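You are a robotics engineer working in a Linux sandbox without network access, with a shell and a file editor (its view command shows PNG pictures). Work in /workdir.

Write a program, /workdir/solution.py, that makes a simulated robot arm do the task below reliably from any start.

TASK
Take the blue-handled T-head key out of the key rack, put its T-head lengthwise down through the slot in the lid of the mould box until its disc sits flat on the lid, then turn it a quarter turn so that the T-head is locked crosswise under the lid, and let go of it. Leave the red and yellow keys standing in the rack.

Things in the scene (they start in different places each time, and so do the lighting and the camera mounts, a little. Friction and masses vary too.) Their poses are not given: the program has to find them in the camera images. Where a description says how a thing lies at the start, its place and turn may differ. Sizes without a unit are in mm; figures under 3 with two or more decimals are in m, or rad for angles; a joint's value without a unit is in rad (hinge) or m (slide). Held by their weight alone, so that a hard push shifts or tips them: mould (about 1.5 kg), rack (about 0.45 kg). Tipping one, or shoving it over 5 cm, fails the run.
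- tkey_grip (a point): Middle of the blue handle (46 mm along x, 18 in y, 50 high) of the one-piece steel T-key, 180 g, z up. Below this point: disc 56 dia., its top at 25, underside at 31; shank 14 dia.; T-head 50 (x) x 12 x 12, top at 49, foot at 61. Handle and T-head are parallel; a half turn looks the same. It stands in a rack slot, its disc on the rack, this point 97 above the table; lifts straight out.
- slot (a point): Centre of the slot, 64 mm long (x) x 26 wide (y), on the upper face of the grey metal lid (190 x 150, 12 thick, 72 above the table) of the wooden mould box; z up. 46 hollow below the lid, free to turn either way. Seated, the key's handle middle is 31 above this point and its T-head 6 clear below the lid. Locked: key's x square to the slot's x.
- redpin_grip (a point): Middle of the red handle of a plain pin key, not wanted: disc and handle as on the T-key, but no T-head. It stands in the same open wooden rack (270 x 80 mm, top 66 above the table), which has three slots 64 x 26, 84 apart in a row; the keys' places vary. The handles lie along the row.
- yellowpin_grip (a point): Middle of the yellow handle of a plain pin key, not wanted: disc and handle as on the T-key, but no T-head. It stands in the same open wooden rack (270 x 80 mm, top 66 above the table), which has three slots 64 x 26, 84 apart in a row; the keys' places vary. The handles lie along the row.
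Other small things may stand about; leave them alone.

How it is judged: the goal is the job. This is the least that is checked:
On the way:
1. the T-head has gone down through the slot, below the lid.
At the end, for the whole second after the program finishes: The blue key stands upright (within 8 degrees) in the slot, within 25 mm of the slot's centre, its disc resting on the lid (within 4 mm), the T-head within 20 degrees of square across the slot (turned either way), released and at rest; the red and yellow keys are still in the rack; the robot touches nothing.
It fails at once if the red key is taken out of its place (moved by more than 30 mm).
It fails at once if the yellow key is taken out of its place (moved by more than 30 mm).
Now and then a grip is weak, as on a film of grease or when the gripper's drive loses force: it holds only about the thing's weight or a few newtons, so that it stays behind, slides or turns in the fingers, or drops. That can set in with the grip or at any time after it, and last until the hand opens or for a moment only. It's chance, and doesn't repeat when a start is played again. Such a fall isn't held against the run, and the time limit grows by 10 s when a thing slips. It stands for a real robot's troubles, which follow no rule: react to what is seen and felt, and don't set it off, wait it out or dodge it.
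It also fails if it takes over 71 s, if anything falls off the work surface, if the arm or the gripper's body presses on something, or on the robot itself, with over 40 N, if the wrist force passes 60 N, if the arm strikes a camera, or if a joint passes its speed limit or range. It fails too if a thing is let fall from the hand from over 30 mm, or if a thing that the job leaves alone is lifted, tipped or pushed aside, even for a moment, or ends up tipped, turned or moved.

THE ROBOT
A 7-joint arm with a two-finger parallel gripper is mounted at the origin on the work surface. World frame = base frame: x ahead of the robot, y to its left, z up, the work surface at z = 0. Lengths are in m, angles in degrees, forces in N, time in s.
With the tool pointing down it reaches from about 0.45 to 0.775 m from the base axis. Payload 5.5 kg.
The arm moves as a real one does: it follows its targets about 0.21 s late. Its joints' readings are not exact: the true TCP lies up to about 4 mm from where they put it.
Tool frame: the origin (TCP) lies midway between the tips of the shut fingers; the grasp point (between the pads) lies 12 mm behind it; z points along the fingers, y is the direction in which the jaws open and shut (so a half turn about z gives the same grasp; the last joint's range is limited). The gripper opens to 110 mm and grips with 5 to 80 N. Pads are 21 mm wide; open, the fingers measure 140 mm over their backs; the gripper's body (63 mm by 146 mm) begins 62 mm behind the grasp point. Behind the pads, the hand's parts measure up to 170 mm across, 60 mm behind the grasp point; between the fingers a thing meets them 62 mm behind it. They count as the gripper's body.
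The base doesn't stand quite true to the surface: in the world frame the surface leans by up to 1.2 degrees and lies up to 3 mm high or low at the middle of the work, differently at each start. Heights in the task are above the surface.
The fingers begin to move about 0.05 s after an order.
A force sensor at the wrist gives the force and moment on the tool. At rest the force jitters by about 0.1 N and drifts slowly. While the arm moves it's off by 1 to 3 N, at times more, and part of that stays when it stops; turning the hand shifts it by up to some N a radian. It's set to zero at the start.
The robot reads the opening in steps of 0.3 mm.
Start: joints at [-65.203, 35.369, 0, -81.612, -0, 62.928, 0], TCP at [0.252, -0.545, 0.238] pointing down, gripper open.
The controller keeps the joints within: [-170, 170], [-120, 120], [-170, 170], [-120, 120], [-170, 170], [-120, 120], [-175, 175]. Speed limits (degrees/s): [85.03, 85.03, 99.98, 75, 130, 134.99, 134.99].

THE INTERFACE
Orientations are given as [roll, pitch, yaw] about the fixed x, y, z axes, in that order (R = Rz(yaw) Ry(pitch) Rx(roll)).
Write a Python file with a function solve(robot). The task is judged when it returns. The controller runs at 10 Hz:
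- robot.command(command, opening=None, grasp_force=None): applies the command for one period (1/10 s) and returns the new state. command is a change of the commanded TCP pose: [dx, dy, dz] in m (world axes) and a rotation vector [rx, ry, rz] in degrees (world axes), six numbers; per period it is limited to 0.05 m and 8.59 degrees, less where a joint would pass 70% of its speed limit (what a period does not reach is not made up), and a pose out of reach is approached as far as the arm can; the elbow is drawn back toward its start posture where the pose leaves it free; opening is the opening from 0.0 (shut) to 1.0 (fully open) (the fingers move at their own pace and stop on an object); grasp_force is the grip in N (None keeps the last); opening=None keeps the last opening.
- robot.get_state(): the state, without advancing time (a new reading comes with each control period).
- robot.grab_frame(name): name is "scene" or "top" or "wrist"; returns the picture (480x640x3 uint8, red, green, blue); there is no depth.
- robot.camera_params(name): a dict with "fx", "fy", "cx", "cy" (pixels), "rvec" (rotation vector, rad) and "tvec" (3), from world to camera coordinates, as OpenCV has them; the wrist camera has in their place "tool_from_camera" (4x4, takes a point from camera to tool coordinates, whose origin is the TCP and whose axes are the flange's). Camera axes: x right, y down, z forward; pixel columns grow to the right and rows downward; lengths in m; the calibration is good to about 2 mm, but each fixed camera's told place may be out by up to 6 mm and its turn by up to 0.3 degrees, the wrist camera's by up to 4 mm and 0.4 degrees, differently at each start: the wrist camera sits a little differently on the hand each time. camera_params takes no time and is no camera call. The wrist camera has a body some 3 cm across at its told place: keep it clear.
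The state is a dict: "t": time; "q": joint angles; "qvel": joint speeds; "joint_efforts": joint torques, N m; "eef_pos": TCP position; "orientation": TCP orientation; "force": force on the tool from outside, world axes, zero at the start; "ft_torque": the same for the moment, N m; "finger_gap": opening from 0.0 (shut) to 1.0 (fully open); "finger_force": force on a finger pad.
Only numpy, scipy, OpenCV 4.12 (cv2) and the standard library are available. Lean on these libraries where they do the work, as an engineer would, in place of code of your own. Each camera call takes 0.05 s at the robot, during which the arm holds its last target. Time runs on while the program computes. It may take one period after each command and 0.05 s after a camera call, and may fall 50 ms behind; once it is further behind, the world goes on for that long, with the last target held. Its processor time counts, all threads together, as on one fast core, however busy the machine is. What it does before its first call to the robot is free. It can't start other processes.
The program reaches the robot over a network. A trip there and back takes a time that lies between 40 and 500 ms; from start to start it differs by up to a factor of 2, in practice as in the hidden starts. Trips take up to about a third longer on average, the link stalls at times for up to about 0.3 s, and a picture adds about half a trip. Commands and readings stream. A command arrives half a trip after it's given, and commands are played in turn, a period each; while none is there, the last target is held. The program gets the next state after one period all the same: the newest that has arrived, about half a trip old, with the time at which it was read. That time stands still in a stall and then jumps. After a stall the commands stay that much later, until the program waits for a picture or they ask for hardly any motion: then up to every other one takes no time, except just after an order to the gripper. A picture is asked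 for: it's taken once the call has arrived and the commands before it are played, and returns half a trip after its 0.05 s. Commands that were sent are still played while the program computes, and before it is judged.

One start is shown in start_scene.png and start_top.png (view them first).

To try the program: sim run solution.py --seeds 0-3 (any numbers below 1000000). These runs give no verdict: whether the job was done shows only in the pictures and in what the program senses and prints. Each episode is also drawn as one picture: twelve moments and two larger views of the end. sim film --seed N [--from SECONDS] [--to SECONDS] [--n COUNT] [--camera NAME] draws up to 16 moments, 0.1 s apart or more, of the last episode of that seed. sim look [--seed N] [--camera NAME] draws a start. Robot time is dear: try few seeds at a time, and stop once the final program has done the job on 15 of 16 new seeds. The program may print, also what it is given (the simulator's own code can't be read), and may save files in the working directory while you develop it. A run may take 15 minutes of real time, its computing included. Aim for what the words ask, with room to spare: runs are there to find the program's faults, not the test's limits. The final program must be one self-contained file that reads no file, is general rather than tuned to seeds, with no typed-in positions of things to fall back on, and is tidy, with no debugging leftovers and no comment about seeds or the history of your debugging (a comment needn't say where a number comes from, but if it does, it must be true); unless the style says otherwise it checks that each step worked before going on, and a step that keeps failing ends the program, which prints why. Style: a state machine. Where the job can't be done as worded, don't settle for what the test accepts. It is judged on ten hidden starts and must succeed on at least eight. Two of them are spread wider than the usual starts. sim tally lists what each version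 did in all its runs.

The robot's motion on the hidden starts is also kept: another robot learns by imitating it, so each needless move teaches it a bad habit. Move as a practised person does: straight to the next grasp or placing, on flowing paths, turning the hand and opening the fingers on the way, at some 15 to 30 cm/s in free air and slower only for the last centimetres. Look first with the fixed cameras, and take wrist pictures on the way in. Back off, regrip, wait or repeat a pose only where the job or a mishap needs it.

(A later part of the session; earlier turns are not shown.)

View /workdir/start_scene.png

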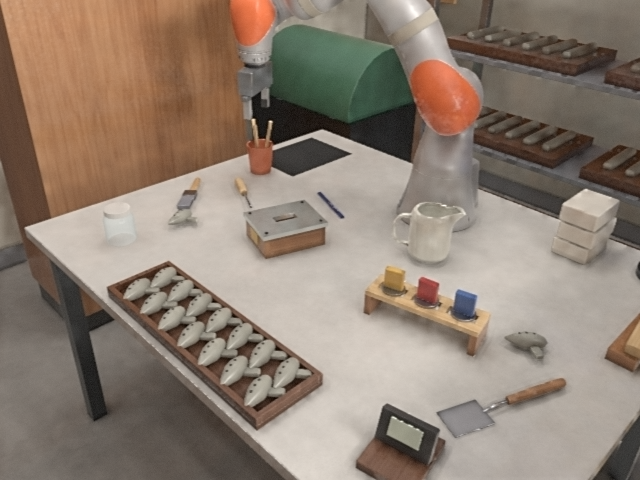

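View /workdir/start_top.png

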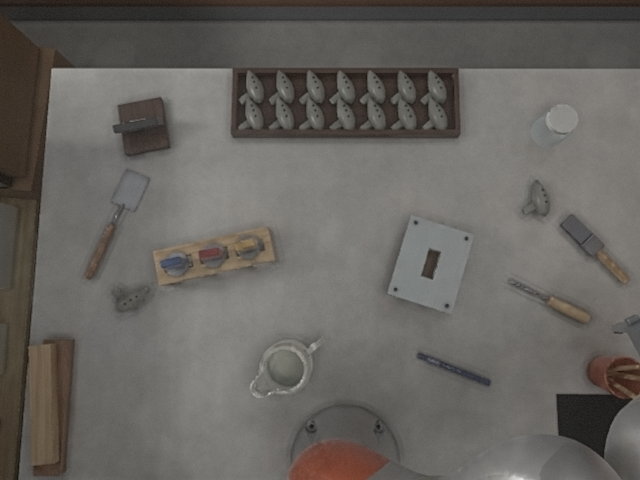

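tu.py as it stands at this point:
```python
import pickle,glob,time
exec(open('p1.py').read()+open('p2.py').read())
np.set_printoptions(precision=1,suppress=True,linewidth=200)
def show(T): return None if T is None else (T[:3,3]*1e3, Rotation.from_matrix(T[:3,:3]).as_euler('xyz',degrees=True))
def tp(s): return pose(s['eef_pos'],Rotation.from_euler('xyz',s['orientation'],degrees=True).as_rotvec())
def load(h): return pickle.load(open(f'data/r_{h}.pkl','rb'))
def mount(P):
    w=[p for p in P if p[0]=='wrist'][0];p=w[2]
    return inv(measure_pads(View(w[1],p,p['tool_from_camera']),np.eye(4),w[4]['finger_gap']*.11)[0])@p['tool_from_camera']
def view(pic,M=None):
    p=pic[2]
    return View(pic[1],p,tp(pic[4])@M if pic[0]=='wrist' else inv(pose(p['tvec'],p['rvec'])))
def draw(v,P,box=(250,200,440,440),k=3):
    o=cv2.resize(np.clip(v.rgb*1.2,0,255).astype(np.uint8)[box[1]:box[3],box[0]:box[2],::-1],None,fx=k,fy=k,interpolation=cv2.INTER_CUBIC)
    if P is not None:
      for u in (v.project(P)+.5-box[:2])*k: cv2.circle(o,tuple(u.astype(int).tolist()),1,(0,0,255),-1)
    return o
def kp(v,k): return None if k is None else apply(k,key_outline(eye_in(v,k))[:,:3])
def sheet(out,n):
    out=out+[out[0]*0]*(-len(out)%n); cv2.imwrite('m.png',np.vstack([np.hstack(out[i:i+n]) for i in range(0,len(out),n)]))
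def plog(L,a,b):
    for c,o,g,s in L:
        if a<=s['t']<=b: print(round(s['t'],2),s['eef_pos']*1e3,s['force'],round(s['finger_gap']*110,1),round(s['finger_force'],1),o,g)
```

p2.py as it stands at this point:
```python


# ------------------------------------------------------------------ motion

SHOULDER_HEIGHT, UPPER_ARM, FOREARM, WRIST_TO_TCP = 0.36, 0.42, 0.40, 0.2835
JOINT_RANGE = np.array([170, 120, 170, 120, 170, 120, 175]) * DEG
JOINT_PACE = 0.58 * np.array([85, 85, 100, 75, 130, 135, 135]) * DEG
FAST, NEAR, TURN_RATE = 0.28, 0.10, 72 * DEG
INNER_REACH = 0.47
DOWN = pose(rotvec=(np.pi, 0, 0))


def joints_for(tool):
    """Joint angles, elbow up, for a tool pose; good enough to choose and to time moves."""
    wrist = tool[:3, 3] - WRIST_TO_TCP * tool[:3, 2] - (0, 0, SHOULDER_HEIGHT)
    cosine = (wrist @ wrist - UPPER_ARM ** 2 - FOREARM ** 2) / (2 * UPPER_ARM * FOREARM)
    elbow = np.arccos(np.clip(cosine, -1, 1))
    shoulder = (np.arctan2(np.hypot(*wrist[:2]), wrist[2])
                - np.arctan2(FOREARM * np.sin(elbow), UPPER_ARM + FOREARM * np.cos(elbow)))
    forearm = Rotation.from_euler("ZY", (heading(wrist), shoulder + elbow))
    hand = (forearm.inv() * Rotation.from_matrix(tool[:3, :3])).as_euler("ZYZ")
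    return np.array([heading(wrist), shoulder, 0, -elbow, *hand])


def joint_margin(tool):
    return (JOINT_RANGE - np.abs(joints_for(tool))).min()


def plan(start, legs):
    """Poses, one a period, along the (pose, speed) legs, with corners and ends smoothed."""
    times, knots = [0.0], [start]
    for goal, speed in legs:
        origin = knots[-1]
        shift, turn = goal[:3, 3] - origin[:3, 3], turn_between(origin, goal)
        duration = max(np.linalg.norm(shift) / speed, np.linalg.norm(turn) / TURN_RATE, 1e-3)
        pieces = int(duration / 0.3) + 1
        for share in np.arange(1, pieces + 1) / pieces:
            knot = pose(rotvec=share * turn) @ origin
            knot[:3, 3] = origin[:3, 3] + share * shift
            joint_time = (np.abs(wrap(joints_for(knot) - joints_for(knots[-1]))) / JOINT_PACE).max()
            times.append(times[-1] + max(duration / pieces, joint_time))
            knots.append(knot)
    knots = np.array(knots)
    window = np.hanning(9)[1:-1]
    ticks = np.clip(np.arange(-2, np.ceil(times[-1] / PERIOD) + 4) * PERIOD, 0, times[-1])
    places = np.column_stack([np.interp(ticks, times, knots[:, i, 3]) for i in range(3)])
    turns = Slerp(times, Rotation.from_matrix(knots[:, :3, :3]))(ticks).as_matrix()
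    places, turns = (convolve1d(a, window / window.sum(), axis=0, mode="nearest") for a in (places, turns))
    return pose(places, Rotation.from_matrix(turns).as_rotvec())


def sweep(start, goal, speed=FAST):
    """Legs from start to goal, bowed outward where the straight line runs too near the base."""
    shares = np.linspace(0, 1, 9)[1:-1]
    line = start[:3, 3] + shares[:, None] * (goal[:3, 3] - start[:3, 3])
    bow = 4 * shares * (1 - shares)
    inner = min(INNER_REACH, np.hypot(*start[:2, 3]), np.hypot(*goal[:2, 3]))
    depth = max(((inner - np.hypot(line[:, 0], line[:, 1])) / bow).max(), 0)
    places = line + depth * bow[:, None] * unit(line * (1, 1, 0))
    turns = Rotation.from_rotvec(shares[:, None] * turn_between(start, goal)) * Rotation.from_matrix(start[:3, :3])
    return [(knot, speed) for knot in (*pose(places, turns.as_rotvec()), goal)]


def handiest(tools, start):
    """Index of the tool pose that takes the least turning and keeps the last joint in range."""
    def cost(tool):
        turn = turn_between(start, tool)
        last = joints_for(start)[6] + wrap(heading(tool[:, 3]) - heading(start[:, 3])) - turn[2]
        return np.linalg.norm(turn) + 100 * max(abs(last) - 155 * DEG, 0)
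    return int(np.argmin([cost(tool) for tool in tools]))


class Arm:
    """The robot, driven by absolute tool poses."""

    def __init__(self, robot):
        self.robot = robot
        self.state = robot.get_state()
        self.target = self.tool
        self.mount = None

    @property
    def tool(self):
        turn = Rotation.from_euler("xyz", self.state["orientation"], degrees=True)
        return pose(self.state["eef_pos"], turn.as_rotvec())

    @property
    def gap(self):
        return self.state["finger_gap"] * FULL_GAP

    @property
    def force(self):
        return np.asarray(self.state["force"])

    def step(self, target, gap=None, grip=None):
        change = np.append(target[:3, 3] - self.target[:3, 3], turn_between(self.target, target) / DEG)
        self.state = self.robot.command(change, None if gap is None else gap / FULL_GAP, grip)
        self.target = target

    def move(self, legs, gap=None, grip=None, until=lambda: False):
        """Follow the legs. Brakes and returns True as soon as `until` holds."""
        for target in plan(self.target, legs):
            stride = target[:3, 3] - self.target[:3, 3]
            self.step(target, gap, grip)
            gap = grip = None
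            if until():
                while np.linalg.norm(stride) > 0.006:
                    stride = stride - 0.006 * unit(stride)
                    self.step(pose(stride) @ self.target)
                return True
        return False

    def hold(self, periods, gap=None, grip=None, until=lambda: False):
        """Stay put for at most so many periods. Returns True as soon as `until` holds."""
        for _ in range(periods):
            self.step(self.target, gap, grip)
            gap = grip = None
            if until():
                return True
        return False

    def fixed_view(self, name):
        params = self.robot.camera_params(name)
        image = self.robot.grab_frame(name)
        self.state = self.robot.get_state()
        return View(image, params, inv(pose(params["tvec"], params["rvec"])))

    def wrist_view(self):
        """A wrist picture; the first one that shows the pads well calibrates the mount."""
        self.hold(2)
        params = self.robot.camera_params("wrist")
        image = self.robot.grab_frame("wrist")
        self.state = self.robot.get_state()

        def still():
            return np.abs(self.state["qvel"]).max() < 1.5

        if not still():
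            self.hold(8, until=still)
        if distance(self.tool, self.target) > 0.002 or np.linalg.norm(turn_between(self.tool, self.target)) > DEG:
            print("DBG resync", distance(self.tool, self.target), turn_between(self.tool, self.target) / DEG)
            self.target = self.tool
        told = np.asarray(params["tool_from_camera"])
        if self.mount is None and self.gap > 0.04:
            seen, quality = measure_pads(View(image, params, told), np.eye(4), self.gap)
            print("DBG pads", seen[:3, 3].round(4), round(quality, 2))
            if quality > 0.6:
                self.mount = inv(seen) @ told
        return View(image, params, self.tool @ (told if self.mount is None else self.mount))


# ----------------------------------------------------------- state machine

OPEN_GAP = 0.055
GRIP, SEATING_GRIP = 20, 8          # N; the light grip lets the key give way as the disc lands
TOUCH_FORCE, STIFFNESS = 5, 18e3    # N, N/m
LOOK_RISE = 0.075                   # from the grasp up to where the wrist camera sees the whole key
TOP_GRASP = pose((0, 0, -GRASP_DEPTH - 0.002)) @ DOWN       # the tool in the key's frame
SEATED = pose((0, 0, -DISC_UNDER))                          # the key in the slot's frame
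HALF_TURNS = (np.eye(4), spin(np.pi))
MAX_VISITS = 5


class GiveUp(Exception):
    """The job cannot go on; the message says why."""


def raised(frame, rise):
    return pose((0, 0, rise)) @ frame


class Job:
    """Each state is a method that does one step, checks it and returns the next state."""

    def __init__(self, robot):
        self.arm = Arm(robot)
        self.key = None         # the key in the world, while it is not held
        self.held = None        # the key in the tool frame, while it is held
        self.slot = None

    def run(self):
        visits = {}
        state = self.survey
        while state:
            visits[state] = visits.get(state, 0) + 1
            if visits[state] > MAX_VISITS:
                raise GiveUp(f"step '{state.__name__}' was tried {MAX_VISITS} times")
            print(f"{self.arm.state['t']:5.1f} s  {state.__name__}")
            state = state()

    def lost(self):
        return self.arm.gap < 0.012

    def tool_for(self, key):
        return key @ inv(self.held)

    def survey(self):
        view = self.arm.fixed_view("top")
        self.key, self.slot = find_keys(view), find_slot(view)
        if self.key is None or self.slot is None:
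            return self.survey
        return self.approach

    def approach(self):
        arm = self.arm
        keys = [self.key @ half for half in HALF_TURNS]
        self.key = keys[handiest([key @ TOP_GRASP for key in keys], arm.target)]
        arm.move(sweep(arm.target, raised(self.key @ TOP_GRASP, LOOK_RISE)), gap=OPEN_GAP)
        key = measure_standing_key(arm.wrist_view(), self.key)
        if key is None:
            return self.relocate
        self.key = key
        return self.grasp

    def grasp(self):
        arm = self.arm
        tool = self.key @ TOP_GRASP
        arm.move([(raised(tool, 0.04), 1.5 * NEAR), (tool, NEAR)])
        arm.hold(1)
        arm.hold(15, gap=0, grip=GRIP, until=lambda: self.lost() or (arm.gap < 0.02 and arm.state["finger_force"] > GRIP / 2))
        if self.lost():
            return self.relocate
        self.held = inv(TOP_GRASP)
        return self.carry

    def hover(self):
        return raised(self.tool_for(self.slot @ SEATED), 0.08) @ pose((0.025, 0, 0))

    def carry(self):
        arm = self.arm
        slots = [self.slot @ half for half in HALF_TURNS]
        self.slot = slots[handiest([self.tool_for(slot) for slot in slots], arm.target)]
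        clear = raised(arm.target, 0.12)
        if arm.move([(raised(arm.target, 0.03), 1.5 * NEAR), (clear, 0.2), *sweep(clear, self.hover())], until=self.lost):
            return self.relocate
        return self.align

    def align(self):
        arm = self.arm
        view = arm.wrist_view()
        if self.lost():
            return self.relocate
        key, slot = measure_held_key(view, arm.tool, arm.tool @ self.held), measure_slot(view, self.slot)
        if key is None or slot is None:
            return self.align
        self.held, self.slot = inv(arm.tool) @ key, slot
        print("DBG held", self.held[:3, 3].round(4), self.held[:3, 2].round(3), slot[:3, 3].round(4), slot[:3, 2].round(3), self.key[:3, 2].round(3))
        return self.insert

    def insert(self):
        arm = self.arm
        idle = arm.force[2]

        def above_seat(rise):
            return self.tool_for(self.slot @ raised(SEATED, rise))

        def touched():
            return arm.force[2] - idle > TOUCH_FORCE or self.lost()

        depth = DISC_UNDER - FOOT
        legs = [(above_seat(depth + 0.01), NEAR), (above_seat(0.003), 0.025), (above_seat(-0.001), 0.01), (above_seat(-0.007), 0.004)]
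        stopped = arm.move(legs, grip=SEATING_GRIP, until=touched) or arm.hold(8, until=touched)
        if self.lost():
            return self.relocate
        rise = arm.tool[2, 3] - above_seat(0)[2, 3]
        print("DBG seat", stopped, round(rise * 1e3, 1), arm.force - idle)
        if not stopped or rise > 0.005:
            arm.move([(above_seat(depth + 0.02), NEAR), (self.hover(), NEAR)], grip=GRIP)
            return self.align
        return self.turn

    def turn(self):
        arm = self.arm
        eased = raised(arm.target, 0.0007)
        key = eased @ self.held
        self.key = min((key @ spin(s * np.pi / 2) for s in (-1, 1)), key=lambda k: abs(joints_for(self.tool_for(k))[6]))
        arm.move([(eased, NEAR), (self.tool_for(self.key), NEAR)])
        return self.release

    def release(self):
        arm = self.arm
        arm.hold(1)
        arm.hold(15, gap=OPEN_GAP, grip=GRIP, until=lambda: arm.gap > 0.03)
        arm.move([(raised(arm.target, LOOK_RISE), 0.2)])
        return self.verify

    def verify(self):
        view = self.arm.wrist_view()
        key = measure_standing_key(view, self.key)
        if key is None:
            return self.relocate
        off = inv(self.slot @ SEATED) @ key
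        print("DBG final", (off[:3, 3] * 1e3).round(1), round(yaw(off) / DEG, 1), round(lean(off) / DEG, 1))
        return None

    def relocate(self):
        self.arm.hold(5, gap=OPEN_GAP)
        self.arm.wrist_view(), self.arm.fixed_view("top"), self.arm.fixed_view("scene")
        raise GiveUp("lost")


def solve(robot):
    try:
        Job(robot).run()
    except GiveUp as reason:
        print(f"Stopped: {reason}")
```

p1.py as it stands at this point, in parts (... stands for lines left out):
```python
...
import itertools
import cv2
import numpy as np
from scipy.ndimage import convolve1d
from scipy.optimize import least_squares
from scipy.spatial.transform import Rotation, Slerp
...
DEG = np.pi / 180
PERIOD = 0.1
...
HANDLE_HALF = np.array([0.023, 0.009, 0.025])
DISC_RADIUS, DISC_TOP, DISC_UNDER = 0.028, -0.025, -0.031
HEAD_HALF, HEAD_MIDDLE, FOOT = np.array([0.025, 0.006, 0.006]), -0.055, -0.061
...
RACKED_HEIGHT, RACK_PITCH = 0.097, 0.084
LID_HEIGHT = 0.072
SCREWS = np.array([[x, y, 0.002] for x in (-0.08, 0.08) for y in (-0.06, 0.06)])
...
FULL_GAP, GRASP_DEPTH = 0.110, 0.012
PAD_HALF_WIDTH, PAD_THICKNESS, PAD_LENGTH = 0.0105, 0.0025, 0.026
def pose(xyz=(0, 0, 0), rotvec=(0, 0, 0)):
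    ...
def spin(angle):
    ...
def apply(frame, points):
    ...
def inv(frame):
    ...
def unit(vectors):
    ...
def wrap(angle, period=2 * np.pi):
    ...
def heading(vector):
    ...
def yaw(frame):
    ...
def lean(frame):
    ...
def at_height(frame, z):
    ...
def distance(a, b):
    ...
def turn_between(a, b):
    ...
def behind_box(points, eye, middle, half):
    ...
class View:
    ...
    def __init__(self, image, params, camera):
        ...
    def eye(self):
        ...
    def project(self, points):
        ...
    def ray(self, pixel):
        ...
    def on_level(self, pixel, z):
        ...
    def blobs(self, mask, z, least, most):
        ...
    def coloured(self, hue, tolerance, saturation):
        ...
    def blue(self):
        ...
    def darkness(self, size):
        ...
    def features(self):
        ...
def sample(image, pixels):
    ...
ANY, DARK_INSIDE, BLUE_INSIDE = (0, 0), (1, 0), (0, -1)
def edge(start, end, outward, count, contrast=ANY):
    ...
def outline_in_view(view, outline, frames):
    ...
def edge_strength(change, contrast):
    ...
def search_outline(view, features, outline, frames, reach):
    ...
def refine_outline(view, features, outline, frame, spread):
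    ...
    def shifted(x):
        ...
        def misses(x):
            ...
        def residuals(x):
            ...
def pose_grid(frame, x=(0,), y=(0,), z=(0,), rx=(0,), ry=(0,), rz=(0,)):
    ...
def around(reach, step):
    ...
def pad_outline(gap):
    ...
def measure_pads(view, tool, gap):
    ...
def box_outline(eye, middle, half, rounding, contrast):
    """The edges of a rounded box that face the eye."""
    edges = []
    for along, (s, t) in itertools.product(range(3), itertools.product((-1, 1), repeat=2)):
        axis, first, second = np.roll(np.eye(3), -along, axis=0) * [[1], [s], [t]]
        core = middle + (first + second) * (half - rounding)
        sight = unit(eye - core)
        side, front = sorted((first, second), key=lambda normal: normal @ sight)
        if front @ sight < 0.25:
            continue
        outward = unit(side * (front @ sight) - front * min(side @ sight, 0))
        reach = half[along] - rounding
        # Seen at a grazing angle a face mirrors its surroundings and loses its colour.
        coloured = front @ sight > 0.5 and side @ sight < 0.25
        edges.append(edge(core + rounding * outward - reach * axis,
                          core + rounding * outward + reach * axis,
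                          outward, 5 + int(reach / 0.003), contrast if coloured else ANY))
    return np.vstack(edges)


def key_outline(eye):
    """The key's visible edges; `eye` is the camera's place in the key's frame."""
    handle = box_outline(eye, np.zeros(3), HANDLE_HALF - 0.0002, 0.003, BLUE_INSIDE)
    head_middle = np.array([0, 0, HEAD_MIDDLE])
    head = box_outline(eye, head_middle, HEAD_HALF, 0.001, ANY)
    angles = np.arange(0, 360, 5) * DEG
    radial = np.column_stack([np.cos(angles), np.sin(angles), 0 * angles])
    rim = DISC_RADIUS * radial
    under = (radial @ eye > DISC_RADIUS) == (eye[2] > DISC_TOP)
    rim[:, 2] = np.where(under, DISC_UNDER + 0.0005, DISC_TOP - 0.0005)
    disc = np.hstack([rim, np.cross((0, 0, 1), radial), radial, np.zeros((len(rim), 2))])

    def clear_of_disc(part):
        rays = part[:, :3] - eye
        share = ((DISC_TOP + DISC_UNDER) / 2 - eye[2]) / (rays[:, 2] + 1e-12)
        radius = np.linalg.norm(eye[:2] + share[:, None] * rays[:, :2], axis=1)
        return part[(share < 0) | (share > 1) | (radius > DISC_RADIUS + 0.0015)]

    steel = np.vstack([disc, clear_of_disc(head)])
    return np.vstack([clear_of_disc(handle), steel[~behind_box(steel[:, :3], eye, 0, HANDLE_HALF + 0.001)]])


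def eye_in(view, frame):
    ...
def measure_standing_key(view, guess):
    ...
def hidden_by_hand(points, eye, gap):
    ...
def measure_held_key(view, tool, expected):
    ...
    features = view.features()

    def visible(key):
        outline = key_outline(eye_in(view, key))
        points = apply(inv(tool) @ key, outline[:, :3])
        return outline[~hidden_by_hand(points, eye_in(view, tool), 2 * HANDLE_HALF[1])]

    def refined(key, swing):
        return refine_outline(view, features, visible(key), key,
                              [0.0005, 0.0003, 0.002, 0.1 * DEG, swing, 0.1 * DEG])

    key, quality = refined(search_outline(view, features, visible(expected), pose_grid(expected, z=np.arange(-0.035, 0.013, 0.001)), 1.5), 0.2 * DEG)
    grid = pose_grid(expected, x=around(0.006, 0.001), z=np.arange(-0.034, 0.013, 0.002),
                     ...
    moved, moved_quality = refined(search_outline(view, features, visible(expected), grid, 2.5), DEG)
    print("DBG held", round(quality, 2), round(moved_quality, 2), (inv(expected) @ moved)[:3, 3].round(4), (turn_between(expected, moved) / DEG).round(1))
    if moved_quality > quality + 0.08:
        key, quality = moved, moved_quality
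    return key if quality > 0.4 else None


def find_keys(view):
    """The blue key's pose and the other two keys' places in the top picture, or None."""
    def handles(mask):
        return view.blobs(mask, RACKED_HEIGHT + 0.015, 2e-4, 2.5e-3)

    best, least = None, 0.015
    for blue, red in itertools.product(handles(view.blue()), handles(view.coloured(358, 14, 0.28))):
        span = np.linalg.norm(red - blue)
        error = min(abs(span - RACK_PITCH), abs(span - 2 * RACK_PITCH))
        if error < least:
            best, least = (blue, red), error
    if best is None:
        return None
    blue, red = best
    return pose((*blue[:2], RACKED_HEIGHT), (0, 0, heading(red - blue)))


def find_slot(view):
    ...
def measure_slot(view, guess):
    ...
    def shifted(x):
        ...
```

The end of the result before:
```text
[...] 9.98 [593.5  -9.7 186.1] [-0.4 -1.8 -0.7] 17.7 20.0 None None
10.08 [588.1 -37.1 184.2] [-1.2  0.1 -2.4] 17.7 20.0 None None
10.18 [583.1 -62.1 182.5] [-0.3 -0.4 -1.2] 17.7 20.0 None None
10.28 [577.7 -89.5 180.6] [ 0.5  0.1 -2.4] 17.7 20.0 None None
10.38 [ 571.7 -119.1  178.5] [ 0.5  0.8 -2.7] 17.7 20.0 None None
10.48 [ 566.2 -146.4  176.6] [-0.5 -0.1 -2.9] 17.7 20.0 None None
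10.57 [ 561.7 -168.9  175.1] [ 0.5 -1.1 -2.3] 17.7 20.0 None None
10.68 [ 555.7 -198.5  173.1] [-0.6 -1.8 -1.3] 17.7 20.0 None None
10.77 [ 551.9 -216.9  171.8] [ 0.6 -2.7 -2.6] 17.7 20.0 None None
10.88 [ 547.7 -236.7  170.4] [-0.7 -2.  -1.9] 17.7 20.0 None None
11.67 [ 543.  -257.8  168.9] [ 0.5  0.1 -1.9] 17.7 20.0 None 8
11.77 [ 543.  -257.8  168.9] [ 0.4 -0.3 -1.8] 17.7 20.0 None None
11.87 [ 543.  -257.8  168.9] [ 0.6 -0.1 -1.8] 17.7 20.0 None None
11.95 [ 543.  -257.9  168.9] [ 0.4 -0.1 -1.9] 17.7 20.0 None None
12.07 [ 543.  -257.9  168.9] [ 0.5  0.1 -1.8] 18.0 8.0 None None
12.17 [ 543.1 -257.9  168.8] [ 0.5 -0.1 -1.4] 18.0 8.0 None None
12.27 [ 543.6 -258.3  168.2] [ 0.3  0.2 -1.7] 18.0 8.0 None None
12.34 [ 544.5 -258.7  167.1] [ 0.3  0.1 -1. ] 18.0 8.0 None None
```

```bash
cd /workdir; python3 - <<'E'
s=open('p2.py').read()
s=s.replace("rise > 0.005","rise > 0.022").replace("(above_seat(0.003), 0.025)","(above_seat(depth - 0.012), 0.018), (above_seat(0.003), 0.03)").replace("depth + 0.01), NEAR","depth + 0.007), NEAR")
open('p2.py','w').write(s)
E
cat p1.py p2.py rec.py > dev.py; sim run dev.py --seeds 10-21 | grep -vE "s  (survey|approach|grasp|carry|insert|turn|release|verify)|drawn"
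```

```text
seed 10: ran (19.24 s, 0.3 s of it while the program computed)
  peaks (forces smoothed over 0.04 s; joint_speed as a share of its limit): {'wrist_N': 14.67, 'joint_speed': 0.55}
  printed:
    REC 45957
    DBG pads [0.0026 0.0031 0.0004] 0.92
    DBG standing 0.93
      8.8 s  align
    DBG held 0.66 0.92 [-0.0043  0.      0.0003] [0.2 0.3 0. ]
    DBG screws [ True  True  True  True] [-0.12  0.09  0.13  0.06 -0.08 -0.09  0.06 -0.09 -0.07  0.03  0.01 -0.06
     -0.36  0.01]
    DBG held [-0.0043 -0.     -0.0143] [-0.006  0.    -1.   ] [ 0.5495 -0.2047  0.0722] [ 0.008 -0.006  1.   ] [0.007 0.003 1.   ]
    DBG seat True -1.4 [-0.07313514  2.9234098  16.92277315]
    DBG standing 0.97
    DBG final [ 0.4 -0.8  1.6] 89.2 0.4
seed 11: ran (18.73 s, 0.15 s of it while the program computed)
  peaks (forces smoothed over 0.04 s; joint_speed as a share of its limit): {'wrist_N': 15.02, 'joint_speed': 0.53}
  printed:
    REC 14269
    DBG pads [ 0.0035 -0.0005 -0.0002] 0.88
    DBG standing 0.94
      9.4 s  align
    DBG held 0.74 0.88 [-0.0023 -0.0002  0.0018] [-0.2 -0.2  0. ]
    DBG screws [ True  True  True  True] [ 0.23  0.23  0.07 -0.26 -0.23  0.2  -0.14 -0.15 -0.16 -0.01  0.03  0.16
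      0.19 -0.  ]
    DBG held [-0.0023  0.0002 -0.0158] [ 0.005  0.    -1.   ] [ 0.5892 -0.2771  0.0728] [-0.001  0.006  1.   ] [-0.002  0.001  1.   ]
    DBG seat True 6.0 [0.38048361 2.33172304 8.43926815]
    DBG standing 0.98
    DBG final [-0.5  1.3 -1.2] 89.0 0.4
seed 12: ran (19.46 s, 0.3 s of it while the program computed)
  peaks (forces smoothed over 0.04 s; joint_speed as a share of its limit): {'wrist_N': 16.7, 'joint_speed': 0.55}
  printed:
    REC 43724
    DBG pads [-0.0013  0.0008 -0.0043] 1.0
    DBG standing 0.94
      9.1 s  align
    DBG held 0.85 0.9 [-0.0011 -0.0001  0.0004] [-0.2 -0.5  0. ]
    DBG screws [ True  True  True  True] [-0.27 -0.39 -0.21  0.58 -0.   -0.28  0.61  0.05 -0.05  0.13  0.02 -0.01
      0.36 -0.  ]
    DBG held [-0.0004 -0.0002 -0.0121] [ 0.002  0.    -1.   ] [ 0.4163 -0.1332  0.0725] [-0.009  0.004  1.   ] [-0.009  0.002  1.   ]
    DBG seat True -1.5 [-1.79617312  3.40773411 17.45758801]
    DBG standing 0.89
    DBG final [ 0.7 -1.4  2.1] 90.3 0.4
seed 13: ran (20.27 s, 0.17 s of it while the program computed)
  peaks (forces smoothed over 0.04 s; joint_speed as a share of its limit): {'wrist_N': 15.16, 'joint_speed': 0.56}
  printed:
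    REC 31266
    DBG pads [ 0.0001 -0.0014 -0.0037] 1.0
    DBG standing 0.95
     10.2 s  align
    DBG held 0.79 0.77 [-0.0011 -0.      0.002 ] [-0.1 -0.2  0. ]
    DBG screws [ True  True  True  True] [-0.09  0.07  0.12  0.1  -0.16 -0.03  0.13 -0.17  0.02  0.15  0.02  0.08
     -0.27 -0.02]
    DBG held [-0.0004 -0.0002 -0.0138] [ 0.002  0.    -1.   ] [ 0.466  -0.0595  0.0725] [ 0.007 -0.     1.   ] [ 0.007 -0.008  1.   ]
    DBG seat True -2.3 [-0.22397353  0.74420967 11.70082849]
    DBG standing 0.94
    DBG final [ 0.1 -0.3 -0.8] 90.6 0.3
seed 14: ran (20.72 s, 0.23 s of it while the program computed)
  peaks (forces smoothed over 0.04 s; joint_speed as a share of its limit): {'wrist_N': 18.46, 'joint_speed': 0.45}
  printed:
    REC 35846
    DBG pads [ 0.0017 -0.0005 -0.0027] 0.9
    DBG standing 0.94
     10.2 s  align
    DBG held 0.74 0.42 [-0.0059  0.0001 -0.0258] [  9.8 -17.7  -0. ]
    DBG screws [ True  True  True False] [-0.34 -0.24  0.08  0.33  0.32 -0.11 -0.05 -0.15  0.08  0.16 -0.78 -0.01]
    DBG held [-0.0003  0.0001 -0.01  ] [-0. -0. -1.] [ 0.4873 -0.3026  0.0743] [-0.016 -0.013  1.   ] [-0.008  0.003  1.   ]
    DBG seat True -4.6 [-0.03628198  2.8136093   6.7782311 ]
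    DBG standing 0.91
    DBG final [ 0.7 -0.3 -0.5] 88.2 0.3
seed 15: ran (21.08 s, 0.19 s of it while the program computed)
  peaks (forces smoothed over 0.04 s; joint_speed as a share of its limit): {'wrist_N': 10.17, 'joint_speed': 0.56}
  printed:
    REC 27987
    DBG pads [-0.0005  0.004  -0.0042] 0.93
    DBG standing 0.97
      9.3 s  align
    DBG held 0.86 0.9 [-0.0013  0.0001 -0.0035] [0.2 0.3 0. ]
    DBG screws [ True  True  True  True] [ 0.06  0.18  0.05 -0.33  0.19 -0.08 -0.33  0.27 -0.09  0.12 -0.2  -0.57
     -0.21  0.01]
    DBG held [-0.0005 -0.0001 -0.0085] [-0.  0. -1.] [ 0.4381 -0.2113  0.0661] [-0.004 -0.015  1.   ] [-0.002  0.004  1.   ]
    DBG seat True -6.7 [0.87168914 2.38453481 5.77064743]
    DBG standing 0.97
    DBG final [ 0.6 -1.1 -0.5] 89.7 0.1
seed 16: ran (19.03 s, 0.33 s of it while the program computed)
  peaks (forces smoothed over 0.04 s; joint_speed as a share of its limit): {'wrist_N': 15.36, 'joint_speed': 0.54}
  printed:
    REC 47758
    DBG pads [ 0.002   0.0012 -0.0041] 0.99
    DBG standing 0.9
      9.4 s  align
    DBG held 0.77 0.78 [-0.0019  0.      0.0021] [-0. -0.  0.]
    DBG screws [ True  True  True  True] [-0.19 -0.42 -0.2   0.2   0.63 -0.11 -0.15  0.38 -0.04 -0.04  0.1  -0.22
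     -0.11  0.02]
    DBG held [-0.0004 -0.0002 -0.0121] [ 0.001 -0.    -1.   ] [ 0.4299 -0.1677  0.075 ] [ 0.002 -0.006  1.   ] [ 0.001 -0.     1.   ]
    DBG seat True -2.2 [2.06926645 3.26877194 7.91878912]
    DBG standing 0.89
    DBG final [0.1 0.4 0.2] -90.4 0.1
seed 17: ran (19.72 s, 0.27 s of it while the program computed)
  peaks (forces smoothed over 0.04 s; joint_speed as a share of its limit): {'wrist_N': 17.62, 'joint_speed': 0.54}
  printed:
    REC 19687
    DBG pads [-0.0023  0.0014 -0.0044] 0.78
    DBG standing 0.99
      8.8 s  align
    DBG held 0.8 0.85 [-0.0022  0.0001  0.0022] [-0.  0.  0.]
    DBG screws [ True  True  True  True] [ 0.06  0.09 -0.05 -0.05 -0.16 -0.1   0.14  0.06 -0.2   0.18 -0.05 -0.29
      0.29 -0.  ]
    DBG held [-0.0006 -0.0002 -0.0129] [ 0.002  0.001 -1.   ] [ 0.5599 -0.2099  0.0705] [-0.009 -0.006  1.   ] [-0.002 -0.009  1.   ]
    DBG seat True -3.4 [-0.64626741  1.17909499  7.80922433]
    DBG standing 0.88
    DBG final [0.1 1.8 2.4] -88.7 0.2
seed 18: ran (20.37 s, 0.29 s of it while the program computed)
  peaks (forces smoothed over 0.04 s; joint_speed as a share of its limit): {'wrist_N': 15.46, 'joint_speed': 0.44}
  printed:
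    REC 37702
    DBG pads [ 0.0023 -0.0001 -0.0047] 1.0
    DBG standing 0.9
     10.2 s  align
    DBG held 0.88 0.89 [-0.      0.     -0.0023] [-0.2 -0.4  0. ]
    DBG screws [ True  True  True  True] [-0.07 -0.22 -0.18  0.    0.46 -0.13 -0.16  0.41 -0.07  0.16 -0.01 -0.38
      0.17  0.  ]
    DBG held [-0.0002  0.     -0.0119] [ 0.001  0.    -1.   ] [ 0.4272 -0.2637  0.0716] [-0.009 -0.006  1.   ] [-0.006 -0.003  1.   ]
    DBG seat True -0.9 [-0.45249835  2.78614154 12.22679448]
    DBG standing 0.96
    DBG final [ 0.2  0.6 -1.4] 89.8 0.3
seed 19: ran (18.23 s, 0.1 s of it while the program computed)
  peaks (forces smoothed over 0.04 s; joint_speed as a share of its limit): {'wrist_N': 16.02, 'joint_speed': 0.48}
  printed:
    REC 54422
    DBG pads [ 0.0012  0.0025 -0.0018] 0.72
    DBG standing 0.95
      8.7 s  align
    DBG held 0.92 0.95 [-0.0004 -0.     -0.001 ] [-0.2 -0.3  0. ]
    DBG screws [ True  True  True  True] [ 0.25  0.34 -0.   -0.28 -0.45 -0.05  0.14 -0.03 -0.1   0.21 -0.01 -0.35
      0.43 -0.01]
    DBG held [-0.0004 -0.     -0.0134] [ 0.001  0.    -1.   ] [ 0.607  -0.179   0.0718] [-0.015 -0.001  1.   ] [-0.008 -0.003  1.   ]
    DBG seat True 1.2 [-1.74782606  2.77877326 18.02342269]
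    DBG standing 0.98
    DBG final [-0.1 -0.8 -0. ] 89.1 0.1
seed 20: ran (18.84 s, 0.17 s of it while the program computed)
  peaks (forces smoothed over 0.04 s; joint_speed as a share of its limit): {'wrist_N': 15.03, 'joint_speed': 0.55}
  printed:
    REC 23905
    DBG pads [-0.0002  0.0003 -0.0036] 0.93
    DBG standing 0.84
      9.2 s  align
    DBG held 0.74 0.87 [-0.0013 -0.0002  0.0006] [ 0.  -0.9  0. ]
    DBG screws [ True  True  True  True] [ 0.34 -0.11 -0.02 -0.71  1.02  0.65 -1.41  0.36 -0.   -0.05  0.04  0.22
     -0.27  0.01]
    DBG held [-0.0013  0.0002 -0.0146] [ 0.015 -0.    -1.   ] [ 0.4293 -0.1521  0.0733] [0.007 0.006 1.   ] [-0.005 -0.004  1.   ]
    DBG seat True -0.2 [-1.92445338  1.29376114  9.5875806 ]
    DBG standing 0.9
    DBG final [ 0.4 -1.6 -0.3] -90.1 0.7
seed 21: ran (19.33 s, 0.1 s of it while the program computed)
  peaks (forces smoothed over 0.04 s; joint_speed as a share of its limit): {'wrist_N': 16.42, 'joint_speed': 0.55}
  printed:
    REC 23027
    DBG pads [-0.0013  0.0006 -0.0032] 0.89
    DBG standing 0.99
      9.3 s  align
    DBG held 0.79 0.91 [-0.0031 -0.0002  0.0042] [-0.3 -0.5  0. ]
    DBG screws [ True  True  True  True] [ 0.09  0.21  0.19  0.01 -0.47  0.23  0.12 -0.49 -0.01  0.19  0.13  0.66
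     -0.14 -0.01]
    DBG held [-0.0031  0.0002 -0.0182] [ 0.01  0.   -1.  ] [ 0.4804 -0.1616  0.076 ] [0.012 0.013 1.   ] [ 0.008 -0.004  1.   ]
    DBG seat True 1.0 [-1.14536822  2.11489827 16.98238268]
    DBG standing 0.94
    DBG final [-0.4  0.2  1.5] 89.9 0.2
12 run
```

```bash
cd /workdir; cat > t4.py <<'E'
import tu,sys
from tu import *
tu.print=lambda *a:None
H=[52464,9101,62773,674,45957,14269,43724,31266,35846,27987,47758,19687,37702,54422,23905,23027]
out=[];E=[]
for h in H:
    L,P=load(h);M=mount(P);p=P[2];v=view(p,M);T=tp(p[4])
    s0=find_slot(view(P[0]));s=measure_slot(v,s0)
    f0=p[4]['force'][2];i=next(i for i in range(p[3],len(L)) if L[i][3]['force'][2]-f0>3)
    zc=(L[i][3]['eef_pos'][2]+L[i-1][3]['eef_pos'][2])/2
    truth=-(s[2,3]+.031-zc)*1e3
    t=time.time();k=measure_held_key(v,T,T@inv(TOP_GRASP));e=(inv(T)@k)[2,3]*1e3-truth;E.append(e)
    print(h,round(truth,1),round(e,1),show(inv(T)@k),round(time.time()-t,2), 'minff',round(min(l[3]['finger_force'] for l in L[P[1][3]+25:p[3]]),1))
    out.append(draw(v,kp(v,k),(265,225,425,385)))
print(np.mean(E),np.std(E));sheet(out,4)
E
python3 t4.py
```

View /workdir/m.png

```text
52464 -6.6 -4.8 (array([ -0.4,   0.1, -11.4]), array([180.,   0.,  -0.])) 0.1 minff 20.0
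9101 -13.1 1.0 (array([ -0.4,  -0.1, -12.1]), array([-180. ,   -0.1,   -0. ])) 0.09 minff 19.9
62773 -12.2 -0.5 (array([  2. ,   0.1, -12.7]), array([180. ,  -3.5,  -0. ])) 0.08 minff 19.9
674 -5.6 -0.7 (array([ 0.1,  0. , -6.4]), array([-180. ,    0.1,   -0. ])) 0.08 minff 17.1
45957 -15.2 1.0 (array([ -4.3,  -0. , -14.3]), array([-180. ,    0.4,   -0. ])) 0.09 minff 20.0
14269 -8.8 -7.0 (array([ -2.3,   0.2, -15.8]), array([-180. ,   -0.3,   -0. ])) 0.09 minff 20.0
43724 -13.4 1.3 (array([ -0.4,  -0.2, -12.1]), array([-180. ,   -0.1,   -0. ])) 0.07 minff 20.0
31266 -15.9 2.1 (array([ -0.4,  -0.2, -13.8]), array([-180. ,   -0.1,   -0. ])) 0.07 minff 20.0
35846 -14.4 4.4 (array([ -0.3,   0.1, -10. ]), array([180.,   0.,  -0.])) 0.1 minff 20.0
27987 -15.2 6.7 (array([-0.5, -0.1, -8.5]), array([-180.,    0.,   -0.])) 0.08 minff 20.0
47758 -14.2 2.0 (array([ -0.4,  -0.2, -12.1]), array([180. ,  -0.1,  -0. ])) 0.08 minff 20.0
19687 -16.2 3.3 (array([ -0.6,  -0.2, -12.9]), array([-179.9,   -0.1,   -0. ])) 0.08 minff 20.0
37702 -12.4 0.6 (array([ -0.2,   0. , -11.9]), array([-180. ,   -0.1,   -0. ])) 0.07 minff 19.9
54422 -10.8 -2.6 (array([ -0.4,  -0. , -13.4]), array([-180. ,   -0.1,   -0. ])) 0.09 minff 19.9
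23905 -14.5 -0.2 (array([ -1.3,   0.2, -14.6]), array([180. ,  -0.9,  -0. ])) 0.09 minff 20.0
23027 -16.7 -1.5 (array([ -3.1,   0.2, -18.2]), array([-180. ,   -0.6,   -0. ])) 0.07 minff 20.0
0.31667529289583163 3.2341041633486616
```

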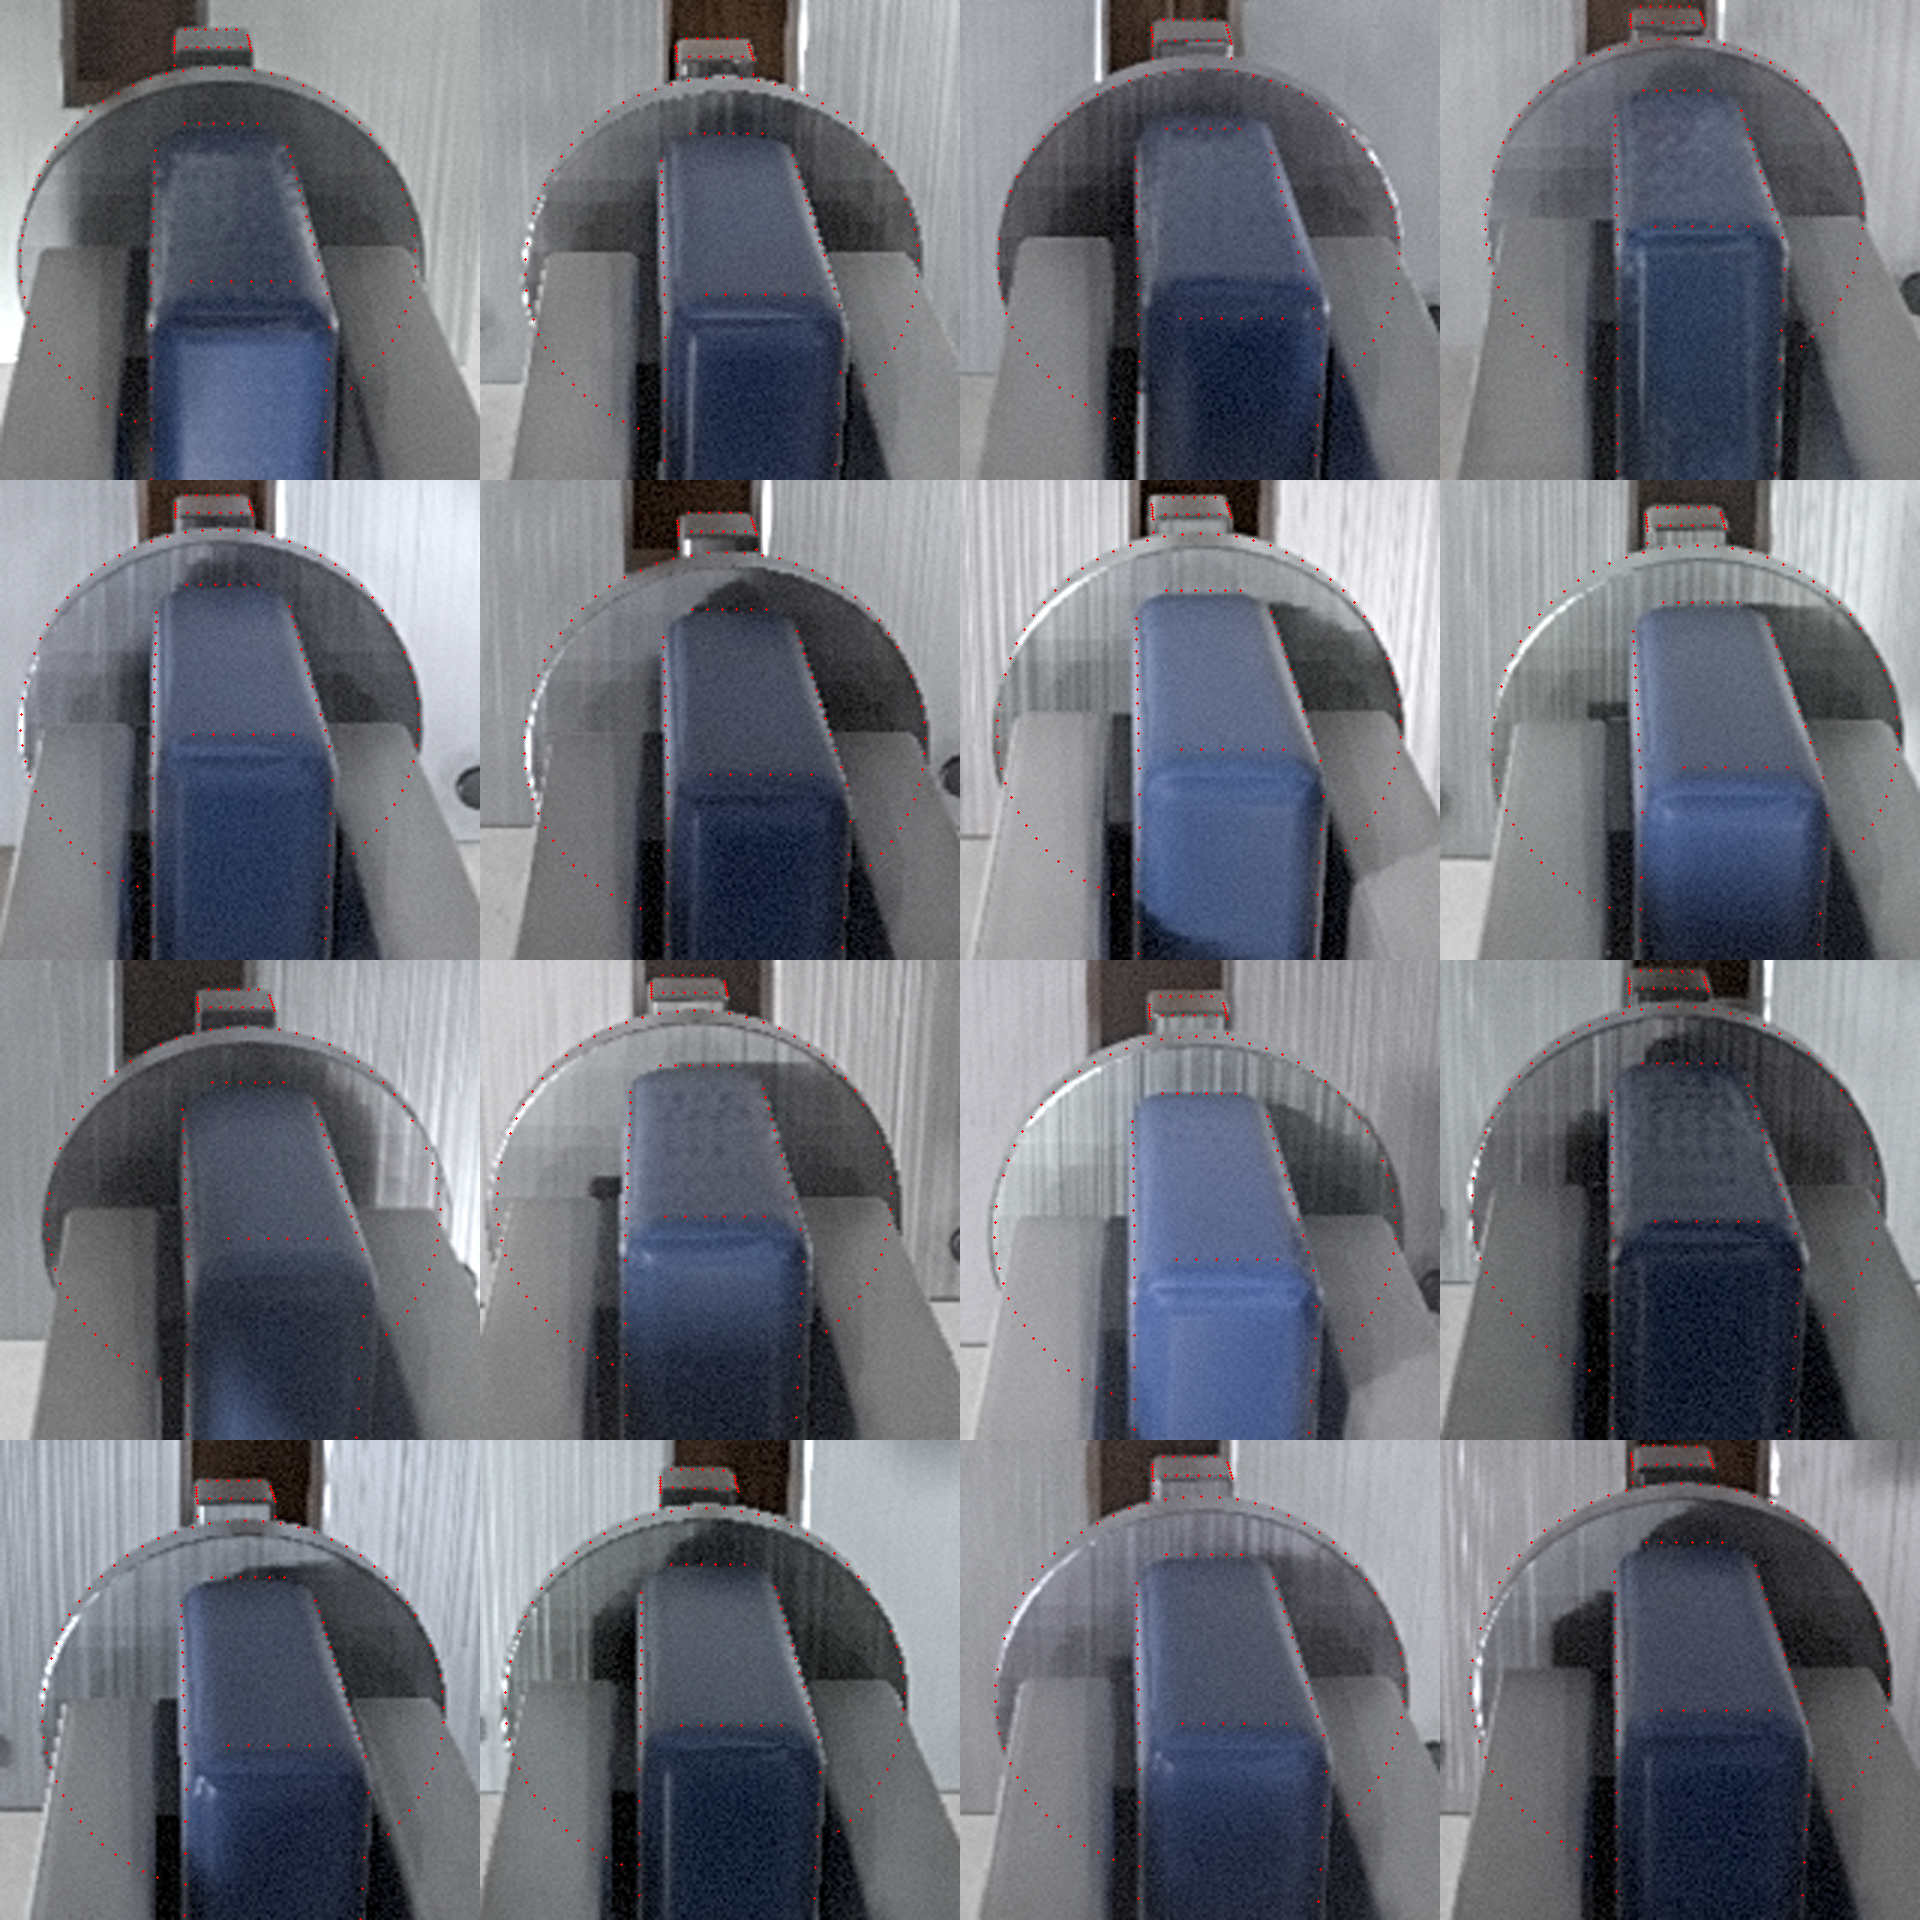

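```bash
cd /workdir; python3 - <<'E'
s=open('p1.py').read()
s=s.replace("outward = unit(side * (front @ sight) - front * min(side @ sight, 0))","outward = unit(side * (front @ sight) + front * abs(side @ sight))")
a=s.index("    angles = np.arange(0, 360, 5)");b=s.index("    def clear_of_disc")
s=s[:a]+'''    angles = np.arange(0, 360, 5) * DEG
    circle = np.column_stack([np.cos(angles), np.sin(angles), 0 * angles])
    near, far = sorted((DISC_TOP - 0.0005, DISC_UNDER + 0.0005), key=lambda z: abs(eye[2] - z))
    radial = np.vstack([circle, circle[circle @ unit(eye) > 0.3]])
    rim = DISC_RADIUS * radial
    rim[:, 2] = np.where(np.arange(len(rim)) < len(circle), near, far)
    disc = np.hstack([rim, np.cross((0, 0, 1), radial), radial, np.zeros((len(rim), 2))])

'''+s[b:]
a=s.index("    def refined(key, swing)");b=s.index("def find_keys")
s=s[:a]+'''    # Unmoved, slid, or slid and swung: each must fit clearly better than the one before.
    slides = np.arange(-0.034, 0.013, 0.002)
    key, to_beat = None, 0.4
    for z, swings, freedom in (((0,), (0,), 0.0004), (slides, (0,), 0.001),
                               (slides, around(24 * DEG, 4 * DEG), 0.002)):
        grid = pose_grid(expected, x=around(0.005, 0.001), z=z, ry=swings)
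        rough = search_outline(view, features, visible(expected), grid, 1.5)
        fit, quality = refine_outline(view, features, visible(rough), rough,
                                      [0.001, 0.0003, freedom, 0.1 * DEG, freedom / 0.2, 0.1 * DEG])
        print("DBG held", round(quality, 2), ((inv(expected) @ fit)[:3, 3] * 1e3).round(1), (turn_between(expected, fit) / DEG).round(1))
        if quality > to_beat:
            key, to_beat = fit, quality + 0.1
        if to_beat > 0.93:
            break
    return key


'''+s[b:]
open('p1.py','w').write(s)
E
sed -i '/^tu.print/d' t4.py; python3 t4.py | grep -v screws; python3 -c "
from tu import *
plog(load(14269)[0],10,13.2)"
```

```text
DBG held 0.97 [-1.2 -0.2  0.1] [-0. -0.  0.]
52464 -6.6 -7.5 (array([ -1.2,   0.2, -14.1]), array([180.,   0.,  -0.])) 0.02 minff 20.0
DBG held 0.89 [-1.   0.   0.1] [-0.  0.  0.]
9101 -13.1 -1.0 (array([ -1. ,  -0. , -14.1]), array([-180.,   -0.,   -0.])) 0.02 minff 19.9
DBG held 0.84 [-1.3 -0.2 -0.1] [-0. -0.  0.]
62773 -12.2 -1.7 (array([ -1.3,   0.2, -13.9]), array([180.,   0.,  -0.])) 0.02 minff 19.9
DBG held 0.8 [-2.1 -0.4 -0.2] [0. 0. 0.]
DBG held 0.91 [-0.2 -0.  -7.6] [0. 0. 0.]
674 -5.6 -0.8 (array([-0.2,  0. , -6.4]), array([-180.,    0.,   -0.])) 0.03 minff 17.1
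DBG held 0.9 [-4.1  0.   0.1] [-0.  0.  0.]
45957 -15.2 1.1 (array([ -4.1,  -0. , -14.1]), array([-180.,    0.,   -0.])) 0.02 minff 20.0
DBG held 0.82 [-2.1 -0.   0. ] [-0.  0.  0.]
DBG held 0.8 [-2.1 -0.1  0.2] [0.  0.1 0. ]
DBG held 0.82 [-2.2 -0.1  0.4] [0.1 0.1 0. ]
14269 -8.8 -5.2 (array([ -2.1,   0. , -14. ]), array([-180.,    0.,   -0.])) 0.11 minff 20.0
DBG held 0.84 [-1.4 -0.1  0. ] [-0. -0.  0.]
43724 -13.4 -0.6 (array([ -1.4,   0.1, -14. ]), array([-180.,   -0.,   -0.])) 0.02 minff 20.0
DBG held 0.81 [-0.8  0.1  0.1] [-0.  0.  0.]
DBG held 0.77 [-1.8 -0.2  3.7] [-0. -0.  0.]
DBG held 0.8 [-1.   0.1  0.9] [-0.   0.1  0. ]
31266 -15.9 1.8 (array([ -0.8,  -0.1, -14.1]), array([-180.,   -0.,   -0.])) 0.09 minff 20.0
DBG held 0.85 [-1.4 -0.2  0.1] [-0. -0.  0.]
35846 -14.4 0.3 (array([ -1.4,   0.2, -14.1]), array([180.,   0.,  -0.])) 0.02 minff 20.0
DBG held 0.91 [-2.  -0.1  0. ] [0. 0. 0.]
27987 -15.2 1.2 (array([ -2. ,   0.1, -14. ]), array([180.,   0.,  -0.])) 0.02 minff 20.0
DBG held 0.83 [-2.   0.1  0. ] [0. 0. 0.]
DBG held 0.8 [-2.   0.1  0.1] [0. 0. 0.]
DBG held 0.81 [-2.1  0.1  0.3] [0.  0.1 0. ]
47758 -14.2 0.1 (array([ -2. ,  -0.1, -14. ]), array([180.,   0.,  -0.])) 0.1 minff 20.0
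DBG held 0.9 [-1.7  0.2 -0. ] [-0.   0.1  0. ]
19687 -16.2 2.2 (array([ -1.7,  -0.2, -14. ]), array([-180. ,    0.1,   -0. ])) 0.02 minff 20.0
DBG held 0.84 [-0.9 -0.2 -0.1] [-0.  0.  0.]
37702 -12.4 -1.5 (array([ -0.9,   0.2, -13.9]), array([-180.,   -0.,   -0.])) 0.02 minff 19.9
DBG held 0.92 [-1.1 -0.1  0. ] [-0.  0.  0.]
54422 -10.8 -3.2 (array([ -1.1,   0.1, -14. ]), array([-180.,    0.,   -0.])) 0.02 minff 19.9
DBG held 0.8 [-1.7 -0.2  0.1] [ 0. -0.  0.]
DBG held 0.85 [-1.2 -0.  -1.2] [ 0.  -0.2  0. ]
DBG held 0.85 [-1.4 -0.1 -0.4] [ 0.  -0.3  0. ]
23905 -14.5 0.3 (array([ -1.7,   0.2, -14.1]), array([180.,  -0.,  -0.])) 0.09 minff 20.0
DBG held 0.83 [-2.2  0.1  0.1] [-0.1  0.   0. ]
DBG held 0.86 [-3.  -0.2  2.5] [-0.1 -0.1  0. ]
DBG held 0.85 [-3.7 -0.4  5.3] [-0.1 -0.1  0. ]
23027 -16.7 2.6 (array([ -2.2,  -0.1, -14.1]), array([-179.9,   -0. ,   -0. ])) 0.09 minff 20.0
-0.7471149106486535 2.6156716899824093
10.24 [ 562.6 -257.1  168.9] [ 0.2  0.1 -1.6] 17.7 20.0 None 8
10.32 [ 562.6 -257.1  168.9] [ 0.3  0.2 -1.6] 17.7 20.0 None None
10.43 [ 562.6 -257.1  169. ] [ 0.3  0.  -1.8] 18.0 8.0 None None
10.54 [ 562.6 -257.2  168.9] [ 0.3 -0.  -1.8] 18.0 8.0 None None
10.65 [ 562.8 -257.3  168.6] [ 0.3  0.2 -0.4] 18.0 8.0 None None
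10.75 [ 563.4 -257.7  167.6] [ 0.1  0.2 -1.4] 18.0 8.0 None None
10.85 [ 564.7 -258.7  165.3] [-0.3 -0.  -1.4] 18.0 8.0 None None
10.94 [ 566.7 -260.2  161.8] [ 0.3  0.1 -1.7] 18.0 8.0 None None
11.04 [ 569.8 -262.5  156.3] [ 0.2  0.5 -0.4] 18.0 8.0 None None
11.13 [ 573.2 -265.   150.2] [ 0.1  0.2 -1.7] 18.0 8.0 None None
11.24 [ 577.4 -268.1  142.5] [ 0.2 -0.6 -2. ] 18.0 8.0 None None
11.32 [ 580.  -270.1  137.4] [ 0.4 -0.2 -1.8] 18.0 8.0 None None
11.44 [ 583.5 -272.7  130.2] [-0.2 -0.2 -2.5] 18.0 8.0 None None
11.53 [ 585.2 -274.   126.1] [ 0.3 -0.1 -2.3] 18.0 8.0 None None
11.64 [ 586.3 -274.8  122.6] [ 0.6 -0.2 -1.6] 18.0 8.0 None None
11.74 [ 586.7 -275.2  120.1] [ 1.  -0.2 -2. ] 18.0 8.0 None None
11.83 [ 587.  -275.3  118.2] [ 0.7 -0.1 -1.4] 18.0 8.0 None None
11.95 [ 587.1 -275.4  116. ] [ 0.3  0.2 -1.4] 18.0 8.0 None None
12.03 [ 587.1 -275.5  114.5] [ 0.2  0.2 -1.2] 18.0 8.0 None None
12.14 [ 587.1 -275.4  112.5] [ 0.4  0.1 -1.2] 18.0 8.0 None None
12.22 [ 587.1 -275.5  111.1] [ 0.1 -0.  -1.4] 18.0 8.0 None None
12.34 [ 587.1 -275.5  108.7] [ 0.  -0.2 -1.8] 18.0 8.0 None None
12.44 [ 587.1 -275.5  106.6] [ 0.4  0.2 -1.7] 18.0 8.0 None None
12.55 [ 587.2 -275.5  104. ] [-0.  -0.2 -1.2] 18.0 8.0 None None
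12.63 [ 587.1 -275.5  101.8] [ 0.3 -0.1 -1.5] 18.0 8.0 None None
12.74 [ 587.1 -275.6   98.8] [ 0.3 -0.  -1.8] 18.0 8.0 None None
12.85 [ 587.1 -275.5   95.9] [ 0.2  0.2 -1.8] 18.0 8.0 None None
12.93 [ 587.2 -275.6   94. ] [-1.3  0.6  6.7] 18.0 8.0 None None
13.03 [ 587.4 -275.7   92.6] [-2.1  0.2 15.3] 18.0 8.0 None None
13.14 [ 587.5 -275.9   90.8] [-1.4 -0.5 15.3] 18.0 8.0 None None
```

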